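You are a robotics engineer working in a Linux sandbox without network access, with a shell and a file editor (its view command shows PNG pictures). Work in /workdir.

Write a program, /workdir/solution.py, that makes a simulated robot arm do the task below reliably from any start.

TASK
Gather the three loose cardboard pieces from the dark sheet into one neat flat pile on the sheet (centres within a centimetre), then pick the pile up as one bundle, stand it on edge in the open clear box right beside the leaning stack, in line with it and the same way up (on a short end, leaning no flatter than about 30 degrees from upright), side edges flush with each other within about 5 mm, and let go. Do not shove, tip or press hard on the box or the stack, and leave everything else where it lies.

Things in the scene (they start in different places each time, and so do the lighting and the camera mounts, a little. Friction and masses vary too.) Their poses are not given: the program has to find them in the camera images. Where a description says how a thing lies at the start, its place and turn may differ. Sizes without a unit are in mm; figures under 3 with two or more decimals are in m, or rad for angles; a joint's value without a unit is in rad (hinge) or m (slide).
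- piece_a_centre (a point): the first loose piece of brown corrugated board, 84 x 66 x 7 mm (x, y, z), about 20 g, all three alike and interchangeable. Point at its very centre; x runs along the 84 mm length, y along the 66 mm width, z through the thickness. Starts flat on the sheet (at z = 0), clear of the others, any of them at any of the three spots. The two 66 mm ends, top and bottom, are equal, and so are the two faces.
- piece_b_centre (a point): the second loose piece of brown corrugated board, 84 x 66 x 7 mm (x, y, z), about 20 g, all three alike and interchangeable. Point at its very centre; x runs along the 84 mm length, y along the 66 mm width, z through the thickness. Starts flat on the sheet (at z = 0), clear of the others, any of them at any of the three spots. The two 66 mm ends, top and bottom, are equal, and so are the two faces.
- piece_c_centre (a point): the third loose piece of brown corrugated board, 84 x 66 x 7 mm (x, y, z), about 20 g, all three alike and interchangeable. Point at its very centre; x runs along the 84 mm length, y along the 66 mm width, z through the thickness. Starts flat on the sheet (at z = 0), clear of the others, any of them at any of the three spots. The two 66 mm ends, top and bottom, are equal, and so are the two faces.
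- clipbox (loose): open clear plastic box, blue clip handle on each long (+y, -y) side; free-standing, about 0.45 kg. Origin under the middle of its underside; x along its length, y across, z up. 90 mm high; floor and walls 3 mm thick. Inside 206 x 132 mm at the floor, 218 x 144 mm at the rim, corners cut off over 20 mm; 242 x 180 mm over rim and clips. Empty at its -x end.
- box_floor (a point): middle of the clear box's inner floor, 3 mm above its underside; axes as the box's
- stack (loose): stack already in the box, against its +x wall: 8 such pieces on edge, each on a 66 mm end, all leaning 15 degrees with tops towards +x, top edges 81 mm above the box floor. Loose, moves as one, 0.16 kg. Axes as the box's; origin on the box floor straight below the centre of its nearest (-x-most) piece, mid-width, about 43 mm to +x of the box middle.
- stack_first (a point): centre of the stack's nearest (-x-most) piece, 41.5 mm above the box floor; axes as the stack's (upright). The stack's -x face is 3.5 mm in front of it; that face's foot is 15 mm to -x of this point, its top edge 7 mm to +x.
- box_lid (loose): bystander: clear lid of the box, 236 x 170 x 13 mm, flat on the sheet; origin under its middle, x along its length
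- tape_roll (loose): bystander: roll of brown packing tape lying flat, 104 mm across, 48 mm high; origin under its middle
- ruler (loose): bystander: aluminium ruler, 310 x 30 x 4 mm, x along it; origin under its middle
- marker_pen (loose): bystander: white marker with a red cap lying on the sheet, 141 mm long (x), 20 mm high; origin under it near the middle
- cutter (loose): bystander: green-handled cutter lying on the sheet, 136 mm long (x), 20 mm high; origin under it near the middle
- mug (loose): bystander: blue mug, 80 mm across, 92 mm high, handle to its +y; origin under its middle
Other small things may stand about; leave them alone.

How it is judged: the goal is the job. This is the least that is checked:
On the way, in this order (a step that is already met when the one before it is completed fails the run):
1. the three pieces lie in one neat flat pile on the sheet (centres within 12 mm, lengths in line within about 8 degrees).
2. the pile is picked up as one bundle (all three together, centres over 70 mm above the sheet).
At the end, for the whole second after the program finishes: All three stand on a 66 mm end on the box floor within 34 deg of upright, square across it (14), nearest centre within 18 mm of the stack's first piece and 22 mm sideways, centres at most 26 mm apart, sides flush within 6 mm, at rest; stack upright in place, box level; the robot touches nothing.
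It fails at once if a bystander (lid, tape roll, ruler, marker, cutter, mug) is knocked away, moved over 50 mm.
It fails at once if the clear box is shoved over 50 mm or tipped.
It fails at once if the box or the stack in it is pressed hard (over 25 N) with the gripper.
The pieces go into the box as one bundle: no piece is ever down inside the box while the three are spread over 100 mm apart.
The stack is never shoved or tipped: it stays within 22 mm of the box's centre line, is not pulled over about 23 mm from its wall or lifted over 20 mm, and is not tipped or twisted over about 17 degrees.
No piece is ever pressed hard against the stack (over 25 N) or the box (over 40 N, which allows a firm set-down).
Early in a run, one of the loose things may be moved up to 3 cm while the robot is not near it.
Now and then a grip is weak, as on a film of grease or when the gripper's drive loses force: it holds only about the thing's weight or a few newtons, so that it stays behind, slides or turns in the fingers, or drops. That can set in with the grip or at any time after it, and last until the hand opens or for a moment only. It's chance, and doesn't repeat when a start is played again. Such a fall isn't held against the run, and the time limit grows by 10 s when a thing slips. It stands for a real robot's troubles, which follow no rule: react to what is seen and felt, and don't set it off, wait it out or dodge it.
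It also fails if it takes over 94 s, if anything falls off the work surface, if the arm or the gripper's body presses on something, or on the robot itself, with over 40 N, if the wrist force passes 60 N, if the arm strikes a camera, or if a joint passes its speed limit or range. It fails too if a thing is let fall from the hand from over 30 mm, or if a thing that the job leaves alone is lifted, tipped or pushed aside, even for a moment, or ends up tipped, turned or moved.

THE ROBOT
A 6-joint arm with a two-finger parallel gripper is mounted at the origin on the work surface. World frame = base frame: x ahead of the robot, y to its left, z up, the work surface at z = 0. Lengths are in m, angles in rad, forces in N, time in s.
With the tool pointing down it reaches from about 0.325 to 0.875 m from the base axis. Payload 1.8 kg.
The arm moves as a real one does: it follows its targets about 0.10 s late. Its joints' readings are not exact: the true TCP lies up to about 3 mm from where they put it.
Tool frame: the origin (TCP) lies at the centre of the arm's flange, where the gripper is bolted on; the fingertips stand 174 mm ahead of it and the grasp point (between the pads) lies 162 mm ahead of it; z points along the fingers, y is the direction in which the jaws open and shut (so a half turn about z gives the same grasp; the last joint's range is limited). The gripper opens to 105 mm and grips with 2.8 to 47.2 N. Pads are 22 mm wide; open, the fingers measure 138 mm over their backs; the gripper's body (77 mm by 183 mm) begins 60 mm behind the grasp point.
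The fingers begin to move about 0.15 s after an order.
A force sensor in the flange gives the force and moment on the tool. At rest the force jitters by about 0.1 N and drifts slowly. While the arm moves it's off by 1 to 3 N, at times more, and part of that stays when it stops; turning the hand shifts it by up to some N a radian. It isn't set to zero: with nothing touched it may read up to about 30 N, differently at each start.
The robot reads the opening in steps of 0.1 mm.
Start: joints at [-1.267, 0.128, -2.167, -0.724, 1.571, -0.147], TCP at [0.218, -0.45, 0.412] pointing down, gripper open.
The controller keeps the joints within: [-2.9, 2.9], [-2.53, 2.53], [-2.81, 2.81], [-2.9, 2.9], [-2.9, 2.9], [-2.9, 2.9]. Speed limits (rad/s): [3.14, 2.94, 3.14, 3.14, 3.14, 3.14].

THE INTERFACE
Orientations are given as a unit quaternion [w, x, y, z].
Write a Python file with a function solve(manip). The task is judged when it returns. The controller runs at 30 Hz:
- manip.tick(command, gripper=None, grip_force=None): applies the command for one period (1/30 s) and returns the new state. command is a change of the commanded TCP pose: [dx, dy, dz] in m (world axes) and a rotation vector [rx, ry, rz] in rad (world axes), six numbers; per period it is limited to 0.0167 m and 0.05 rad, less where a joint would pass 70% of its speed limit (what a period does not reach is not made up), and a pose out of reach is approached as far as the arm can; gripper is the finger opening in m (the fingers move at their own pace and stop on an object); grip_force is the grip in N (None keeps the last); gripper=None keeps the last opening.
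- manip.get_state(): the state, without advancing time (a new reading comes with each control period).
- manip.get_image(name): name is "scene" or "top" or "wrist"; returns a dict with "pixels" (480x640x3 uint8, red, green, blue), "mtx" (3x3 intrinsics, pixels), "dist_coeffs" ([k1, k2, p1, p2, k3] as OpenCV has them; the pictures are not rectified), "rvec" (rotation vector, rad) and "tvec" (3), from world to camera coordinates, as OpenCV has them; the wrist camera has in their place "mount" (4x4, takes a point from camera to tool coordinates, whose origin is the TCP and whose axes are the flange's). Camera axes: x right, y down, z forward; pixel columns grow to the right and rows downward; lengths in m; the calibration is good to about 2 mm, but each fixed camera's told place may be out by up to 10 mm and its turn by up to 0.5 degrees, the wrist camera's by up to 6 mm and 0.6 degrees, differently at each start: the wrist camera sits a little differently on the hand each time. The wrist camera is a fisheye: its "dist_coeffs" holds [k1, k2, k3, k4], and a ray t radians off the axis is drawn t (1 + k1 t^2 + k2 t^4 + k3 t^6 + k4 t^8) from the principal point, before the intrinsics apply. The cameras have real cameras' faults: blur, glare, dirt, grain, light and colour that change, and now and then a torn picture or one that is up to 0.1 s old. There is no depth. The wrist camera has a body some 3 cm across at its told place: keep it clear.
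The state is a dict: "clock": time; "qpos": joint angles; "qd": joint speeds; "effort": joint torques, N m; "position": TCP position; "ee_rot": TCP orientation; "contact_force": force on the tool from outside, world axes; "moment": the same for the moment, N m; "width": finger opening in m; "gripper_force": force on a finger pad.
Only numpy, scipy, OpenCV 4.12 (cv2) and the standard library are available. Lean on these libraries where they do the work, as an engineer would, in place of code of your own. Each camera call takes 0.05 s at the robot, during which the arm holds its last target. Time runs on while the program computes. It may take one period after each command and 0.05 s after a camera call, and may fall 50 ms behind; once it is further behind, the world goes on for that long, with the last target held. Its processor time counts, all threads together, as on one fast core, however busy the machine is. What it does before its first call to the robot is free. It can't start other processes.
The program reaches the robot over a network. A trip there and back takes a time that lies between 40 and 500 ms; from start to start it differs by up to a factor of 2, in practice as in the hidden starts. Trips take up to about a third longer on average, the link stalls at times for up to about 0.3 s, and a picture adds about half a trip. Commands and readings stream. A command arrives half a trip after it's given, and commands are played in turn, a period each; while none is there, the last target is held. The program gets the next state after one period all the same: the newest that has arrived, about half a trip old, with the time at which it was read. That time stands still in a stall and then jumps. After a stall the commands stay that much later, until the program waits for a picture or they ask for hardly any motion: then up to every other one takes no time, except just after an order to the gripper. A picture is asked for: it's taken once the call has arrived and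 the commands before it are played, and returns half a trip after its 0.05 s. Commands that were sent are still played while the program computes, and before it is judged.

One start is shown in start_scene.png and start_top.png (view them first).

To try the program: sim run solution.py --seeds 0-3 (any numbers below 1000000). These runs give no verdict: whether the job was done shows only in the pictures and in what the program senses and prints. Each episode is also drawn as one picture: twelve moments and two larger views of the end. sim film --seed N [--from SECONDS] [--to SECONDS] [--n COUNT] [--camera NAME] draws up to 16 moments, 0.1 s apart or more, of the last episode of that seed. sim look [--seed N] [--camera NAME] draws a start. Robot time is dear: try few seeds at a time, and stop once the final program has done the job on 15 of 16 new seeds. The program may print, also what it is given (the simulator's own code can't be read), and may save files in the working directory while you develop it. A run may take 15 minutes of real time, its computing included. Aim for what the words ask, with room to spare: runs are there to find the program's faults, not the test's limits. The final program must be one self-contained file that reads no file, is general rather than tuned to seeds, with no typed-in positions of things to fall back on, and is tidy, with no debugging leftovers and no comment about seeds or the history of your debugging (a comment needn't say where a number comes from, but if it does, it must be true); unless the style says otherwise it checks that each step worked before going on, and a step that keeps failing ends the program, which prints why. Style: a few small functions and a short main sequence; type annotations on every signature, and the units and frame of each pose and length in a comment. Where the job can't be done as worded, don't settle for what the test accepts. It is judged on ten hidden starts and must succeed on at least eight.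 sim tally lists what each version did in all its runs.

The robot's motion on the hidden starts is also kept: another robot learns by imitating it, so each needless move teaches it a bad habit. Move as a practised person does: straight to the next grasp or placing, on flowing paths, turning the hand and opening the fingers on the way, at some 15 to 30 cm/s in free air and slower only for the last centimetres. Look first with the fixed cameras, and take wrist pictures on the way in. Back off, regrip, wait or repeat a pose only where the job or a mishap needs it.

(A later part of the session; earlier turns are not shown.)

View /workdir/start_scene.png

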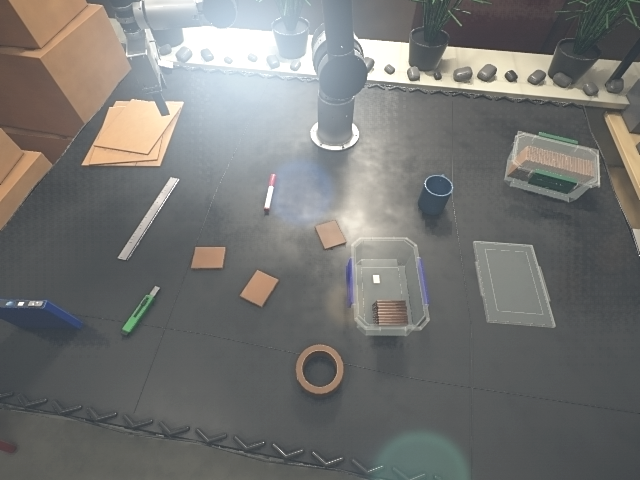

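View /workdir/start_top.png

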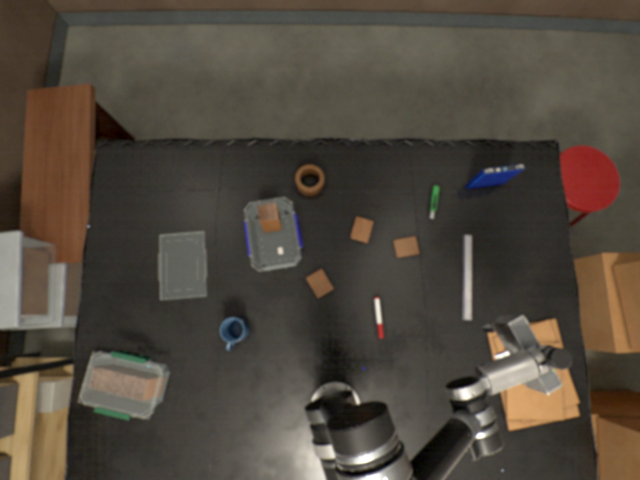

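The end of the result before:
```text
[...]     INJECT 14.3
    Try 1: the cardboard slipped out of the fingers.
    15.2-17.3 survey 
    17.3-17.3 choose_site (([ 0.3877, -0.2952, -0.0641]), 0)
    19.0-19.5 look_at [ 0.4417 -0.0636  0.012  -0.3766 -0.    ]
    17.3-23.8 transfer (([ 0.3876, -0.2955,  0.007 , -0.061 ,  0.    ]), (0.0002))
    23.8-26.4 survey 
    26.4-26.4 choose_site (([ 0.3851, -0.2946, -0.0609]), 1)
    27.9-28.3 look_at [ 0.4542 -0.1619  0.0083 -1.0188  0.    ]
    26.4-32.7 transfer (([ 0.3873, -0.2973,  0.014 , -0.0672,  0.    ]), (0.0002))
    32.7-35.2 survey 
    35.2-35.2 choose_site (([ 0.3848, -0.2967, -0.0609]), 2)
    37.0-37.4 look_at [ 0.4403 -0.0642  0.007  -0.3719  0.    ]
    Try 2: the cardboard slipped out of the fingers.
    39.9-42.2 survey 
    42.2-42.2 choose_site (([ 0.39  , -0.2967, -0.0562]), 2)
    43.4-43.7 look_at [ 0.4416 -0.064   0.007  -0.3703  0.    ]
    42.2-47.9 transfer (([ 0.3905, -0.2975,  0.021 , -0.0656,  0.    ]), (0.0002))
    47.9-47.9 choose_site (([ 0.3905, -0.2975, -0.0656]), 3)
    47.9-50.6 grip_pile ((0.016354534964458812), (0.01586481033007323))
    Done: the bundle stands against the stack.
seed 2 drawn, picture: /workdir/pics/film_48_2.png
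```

```bash
cd /workdir && sim run solution.py --seeds 100-103
```

```text
seed 100: ran (26.05 s, 0.28 s of it while the program computed)
  peaks (forces smoothed over 0.04 s; joint_speed as a share of its limit): {'wrist_N': 17.25, 'joint_speed': 0.49}
  printed:
    Done: the bundle stands against the stack.
seed 101: ran (28.22 s, 0.28 s of it while the program computed)
  peaks (forces smoothed over 0.04 s; joint_speed as a share of its limit): {'wrist_N': 15.02, 'joint_speed': 0.31}
  printed:
    Done: the bundle stands against the stack.
seed 102: ran (32.05 s, 0.29 s of it while the program computed)
  peaks (forces smoothed over 0.04 s; joint_speed as a share of its limit): {'wrist_N': 15.09, 'joint_speed': 0.41}
  printed:
    Done: the bundle stands against the stack.
seed 103: ran (26.85 s, 0.33 s of it while the program computed)
  peaks (forces smoothed over 0.04 s; joint_speed as a share of its limit): {'wrist_N': 16.77, 'joint_speed': 0.42}
  printed:
    Done: the bundle stands against the stack.
seed 100 drawn, picture: /workdir/pics/film_52_100.png
seed 101 drawn, picture: /workdir/pics/film_52_101.png
seed 102 drawn, picture: /workdir/pics/film_52_102.png
seed 103 drawn, picture: /workdir/pics/film_52_103.png
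4 run
```

View /workdir/pics/film_52_100.png

View /workdir/pics/film_52_101.png

View /workdir/pics/film_52_102.png

View /workdir/pics/film_52_103.png

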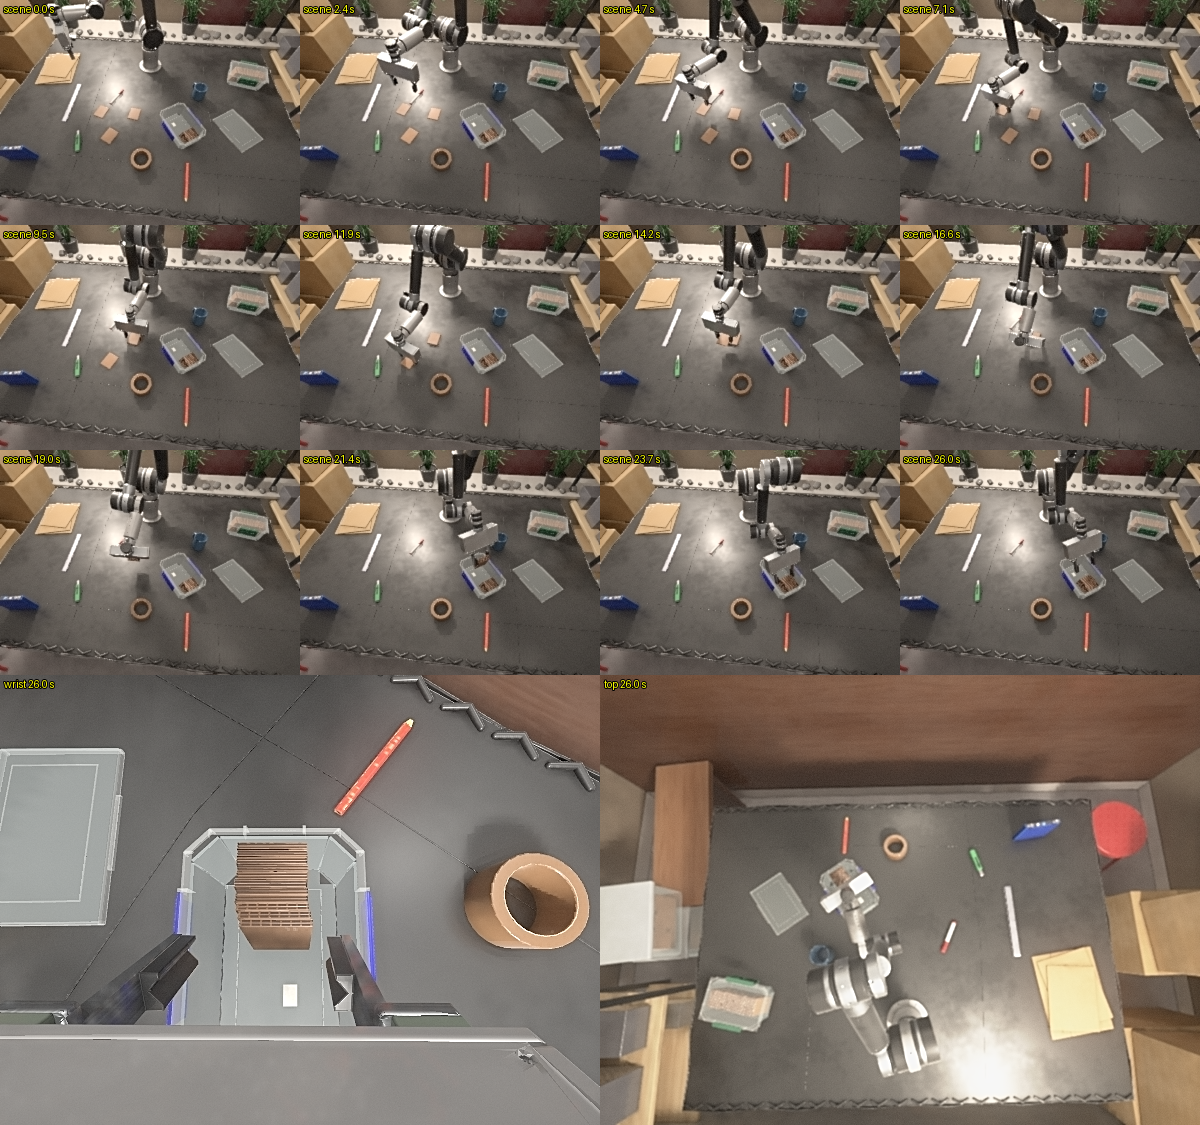

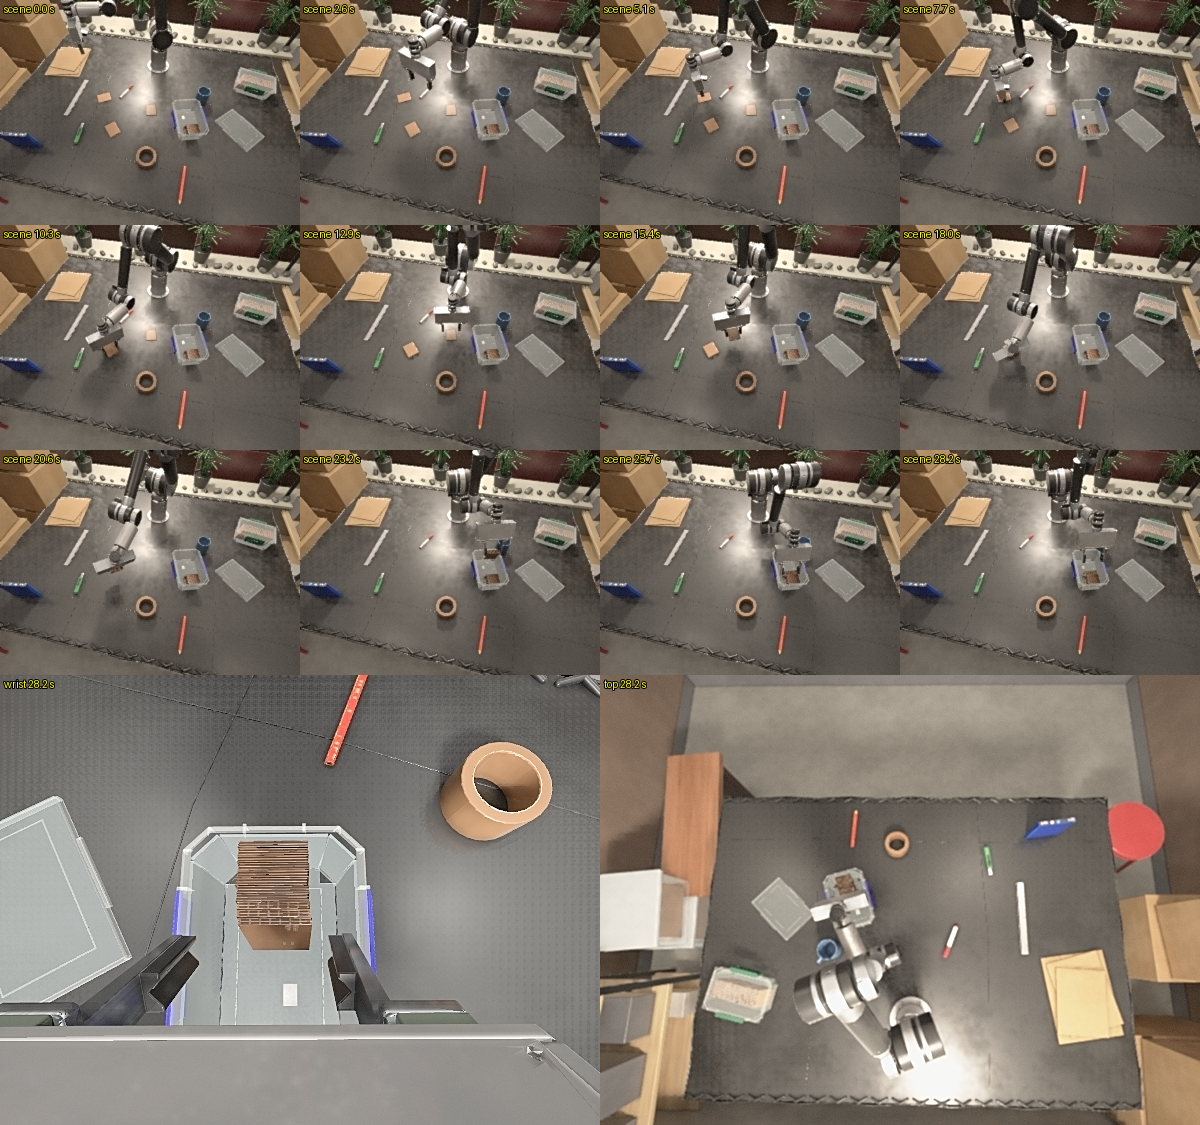

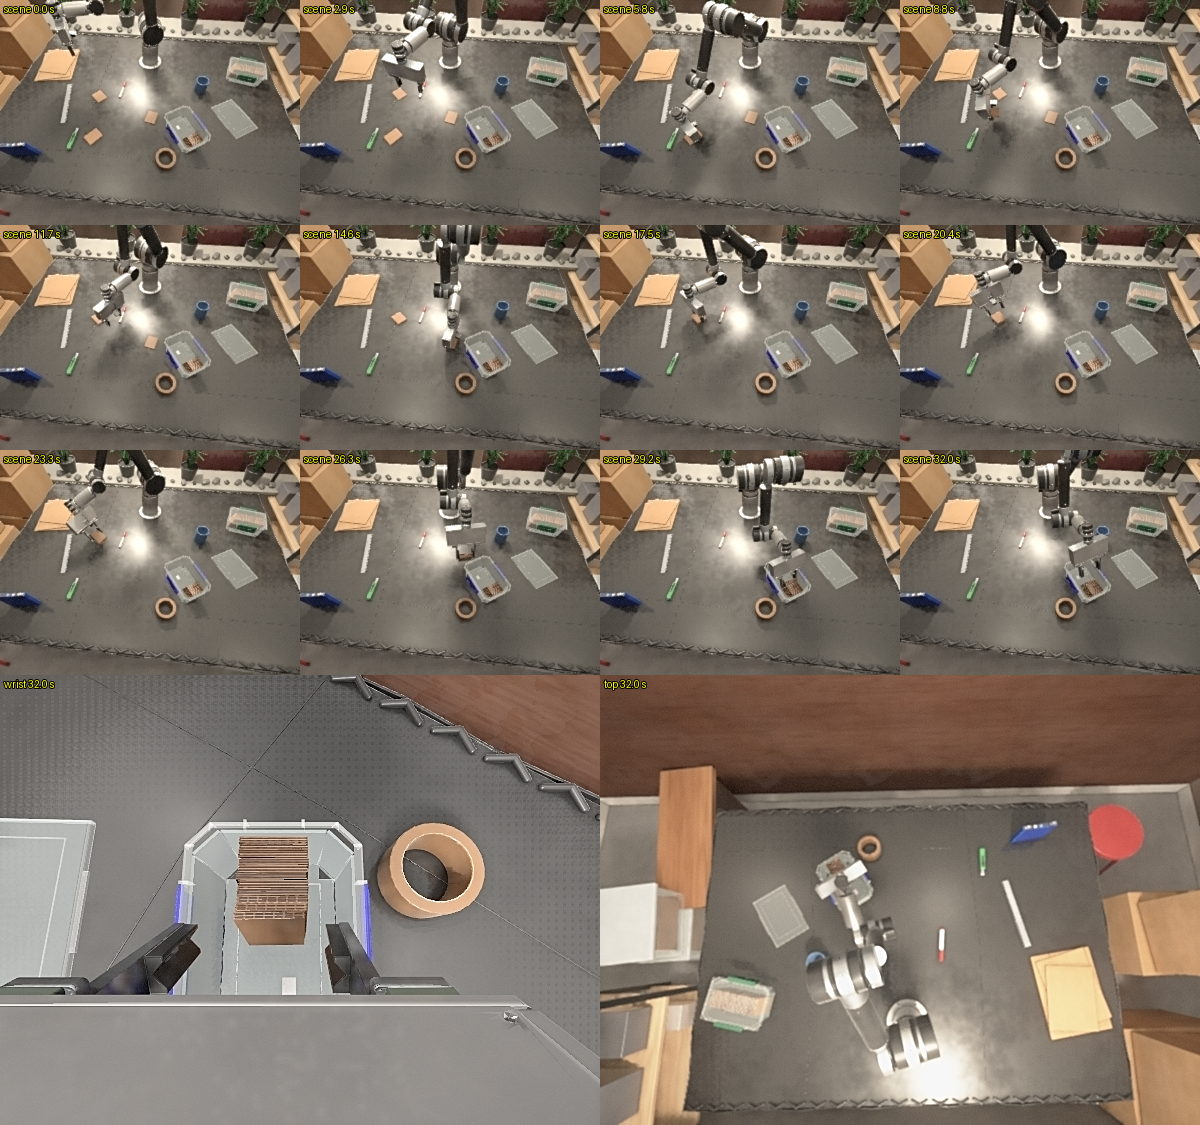

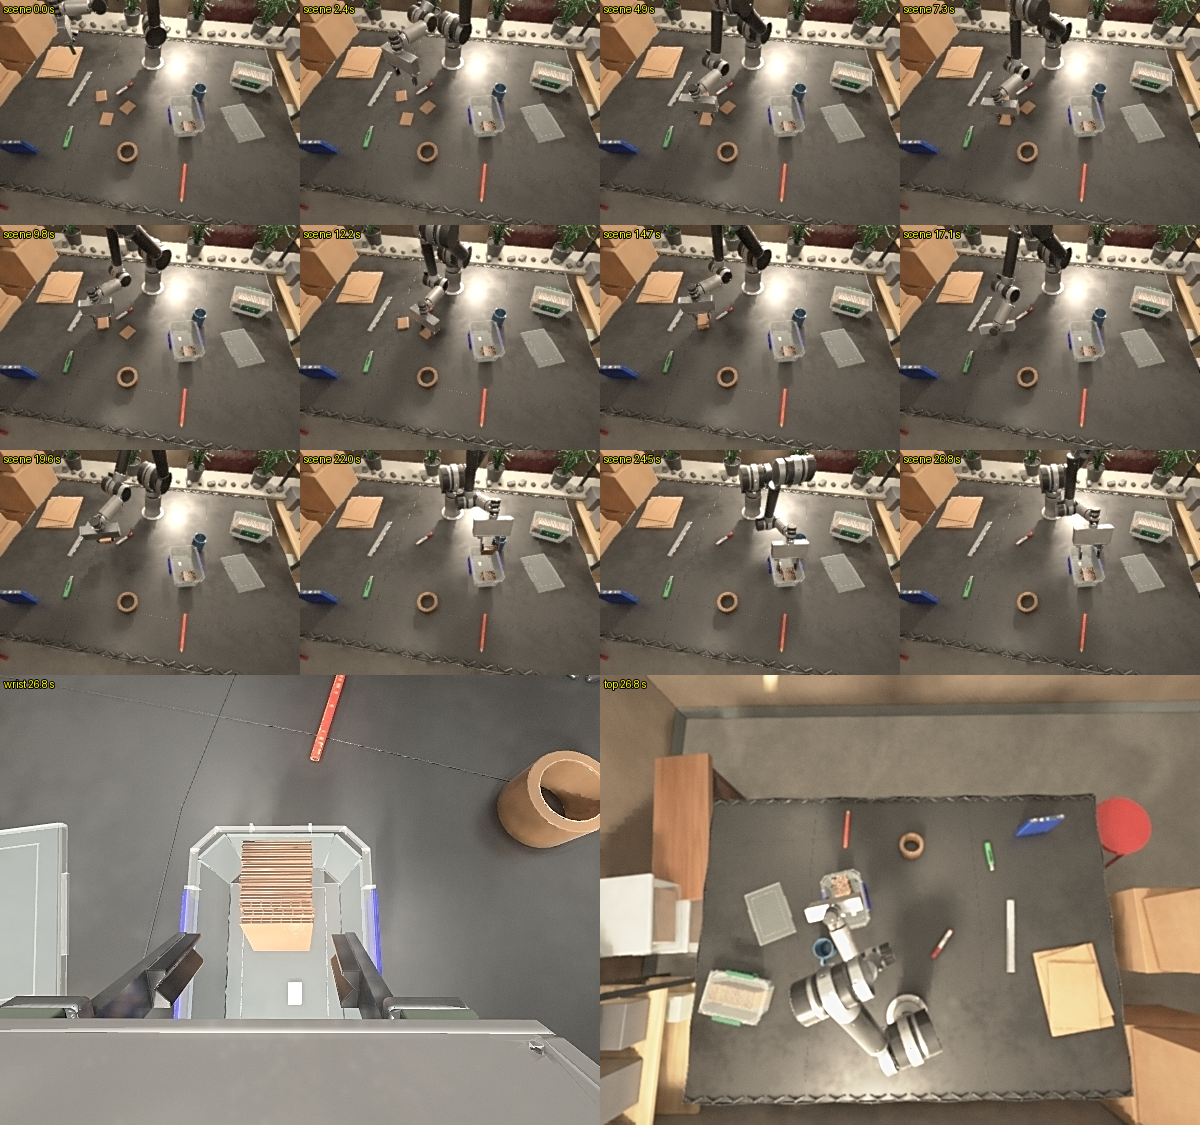

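```bash
cd /workdir && sim run solution.py --seeds 104-109 && cat > mont.py <<'E'
import sys,glob,cv2,numpy as np
rows=[]
for s in sys.argv[1:]:
    f=max(glob.glob(f'pics/film_*_{s}.png'),key=lambda p:int(p.split('_')[1])); im=cv2.imread(f)
    a=cv2.resize(im[:225,:300],None,fx=4/3,fy=4/3,interpolation=cv2.INTER_CUBIC); b=cv2.resize(im[450:675,900:],None,fx=4/3,fy=4/3,interpolation=cv2.INTER_CUBIC)
    p=cv2.resize(im[450:675,:300],None,fx=4/3,fy=4/3,interpolation=cv2.INTER_CUBIC)
    c=cv2.resize(im[800:1000,170:380],(315,300),interpolation=cv2.INTER_CUBIC)
    rows.append(cv2.putText(np.hstack([a,p,b,c]),s,(5,290),0,.8,(0,255,0),2))
cv2.imwrite('m.png',np.vstack(rows))
E
python mont.py 104 105 106 107 108 109
```

View /workdir/m.png

```text
seed 104: ran (32.64 s, 1.25 s of it while the program computed)
  peaks (forces smoothed over 0.04 s; joint_speed as a share of its limit): {'wrist_N': 8.7, 'joint_speed': 0.42}
  printed:
    Try 1: a piece came to lie out of line.
    Done: the bundle stands against the stack.
seed 105: ran (27.34 s, 0.36 s of it while the program computed)
  peaks (forces smoothed over 0.04 s; joint_speed as a share of its limit): {'wrist_N': 14.82, 'joint_speed': 0.41}
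  printed:
    Done: the bundle stands against the stack.
seed 106: ran (28.96 s, 0.35 s of it while the program computed)
  peaks (forces smoothed over 0.04 s; joint_speed as a share of its limit): {'wrist_N': 14.32, 'joint_speed': 0.44}
  printed:
    Done: the bundle stands against the stack.
seed 107: ran (26.56 s, 0.32 s of it while the program computed)
  peaks (forces smoothed over 0.04 s; joint_speed as a share of its limit): {'wrist_N': 16.51, 'joint_speed': 0.5}
  printed:
    Done: the bundle stands against the stack.
seed 108: ran (25.46 s, 0.36 s of it while the program computed)
  peaks (forces smoothed over 0.04 s; joint_speed as a share of its limit): {'wrist_N': 14.23, 'joint_speed': 0.48}
  printed:
    Done: the bundle stands against the stack.
seed 109: ran (27.45 s, 0.39 s of it while the program computed)
  peaks (forces smoothed over 0.04 s; joint_speed as a share of its limit): {'wrist_N': 13.75, 'joint_speed': 0.42}
  printed:
    Done: the bundle stands against the stack.
seed 104 drawn, picture: /workdir/pics/film_58_104.png
seed 105 drawn, picture: /workdir/pics/film_58_105.png
seed 106 drawn, picture: /workdir/pics/film_58_106.png
seed 107 drawn, picture: /workdir/pics/film_58_107.png
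seed 108 drawn, picture: /workdir/pics/film_58_108.png
seed 109 drawn, picture: /workdir/pics/film_58_109.png
6 run
```

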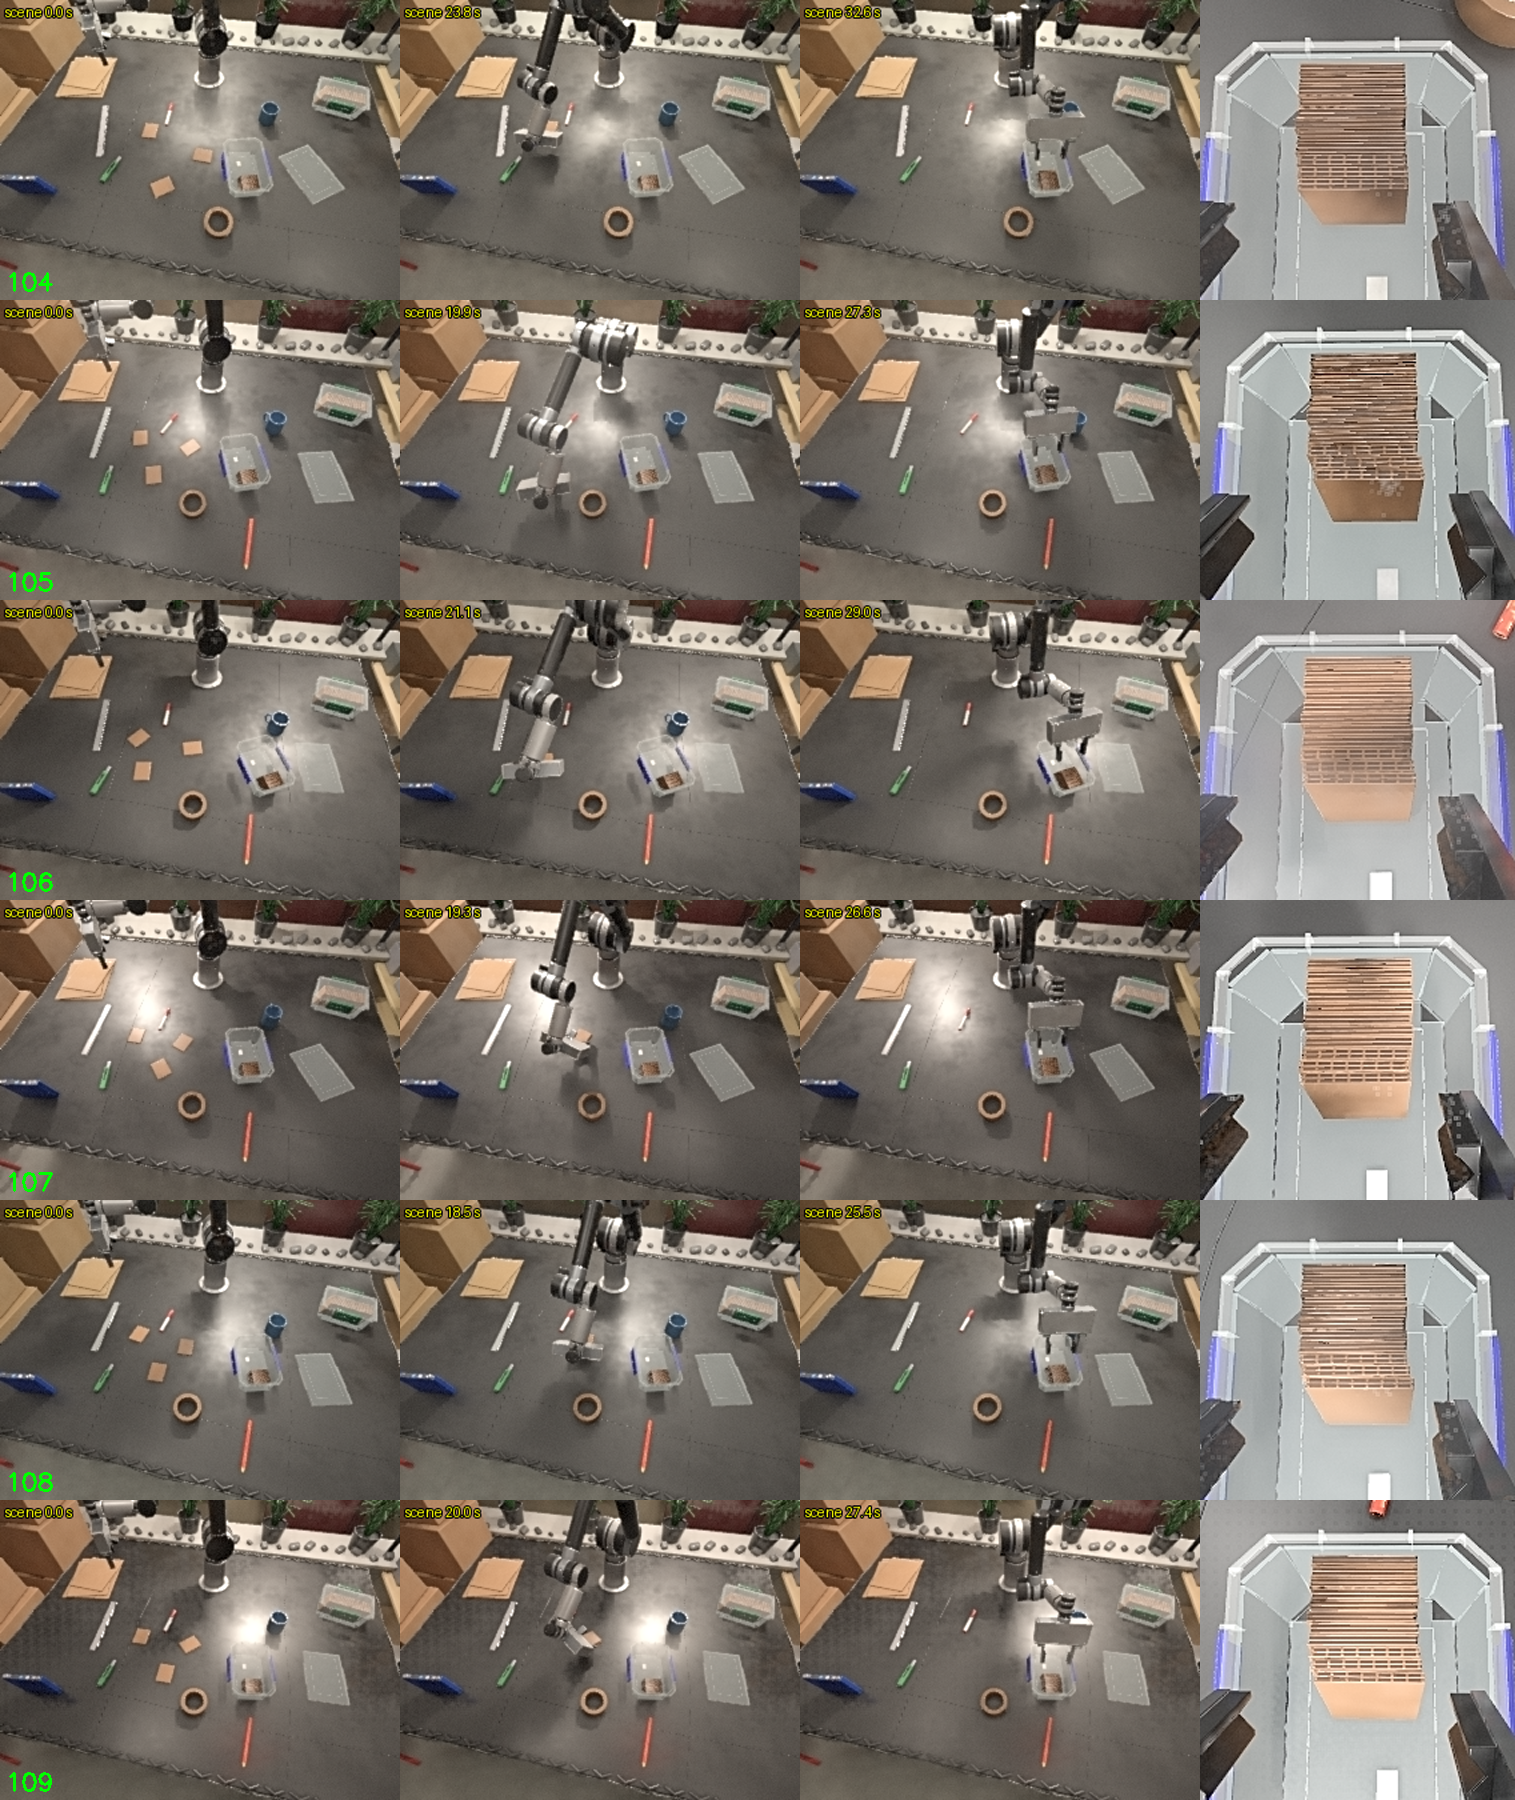

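```bash
cd /workdir && sim film --seed 104 --from 7.5 --to 23 --n 16 --camera wrist
```

```text
picture: /workdir/pics/part_2_104.png
```

View /workdir/pics/part_2_104.png

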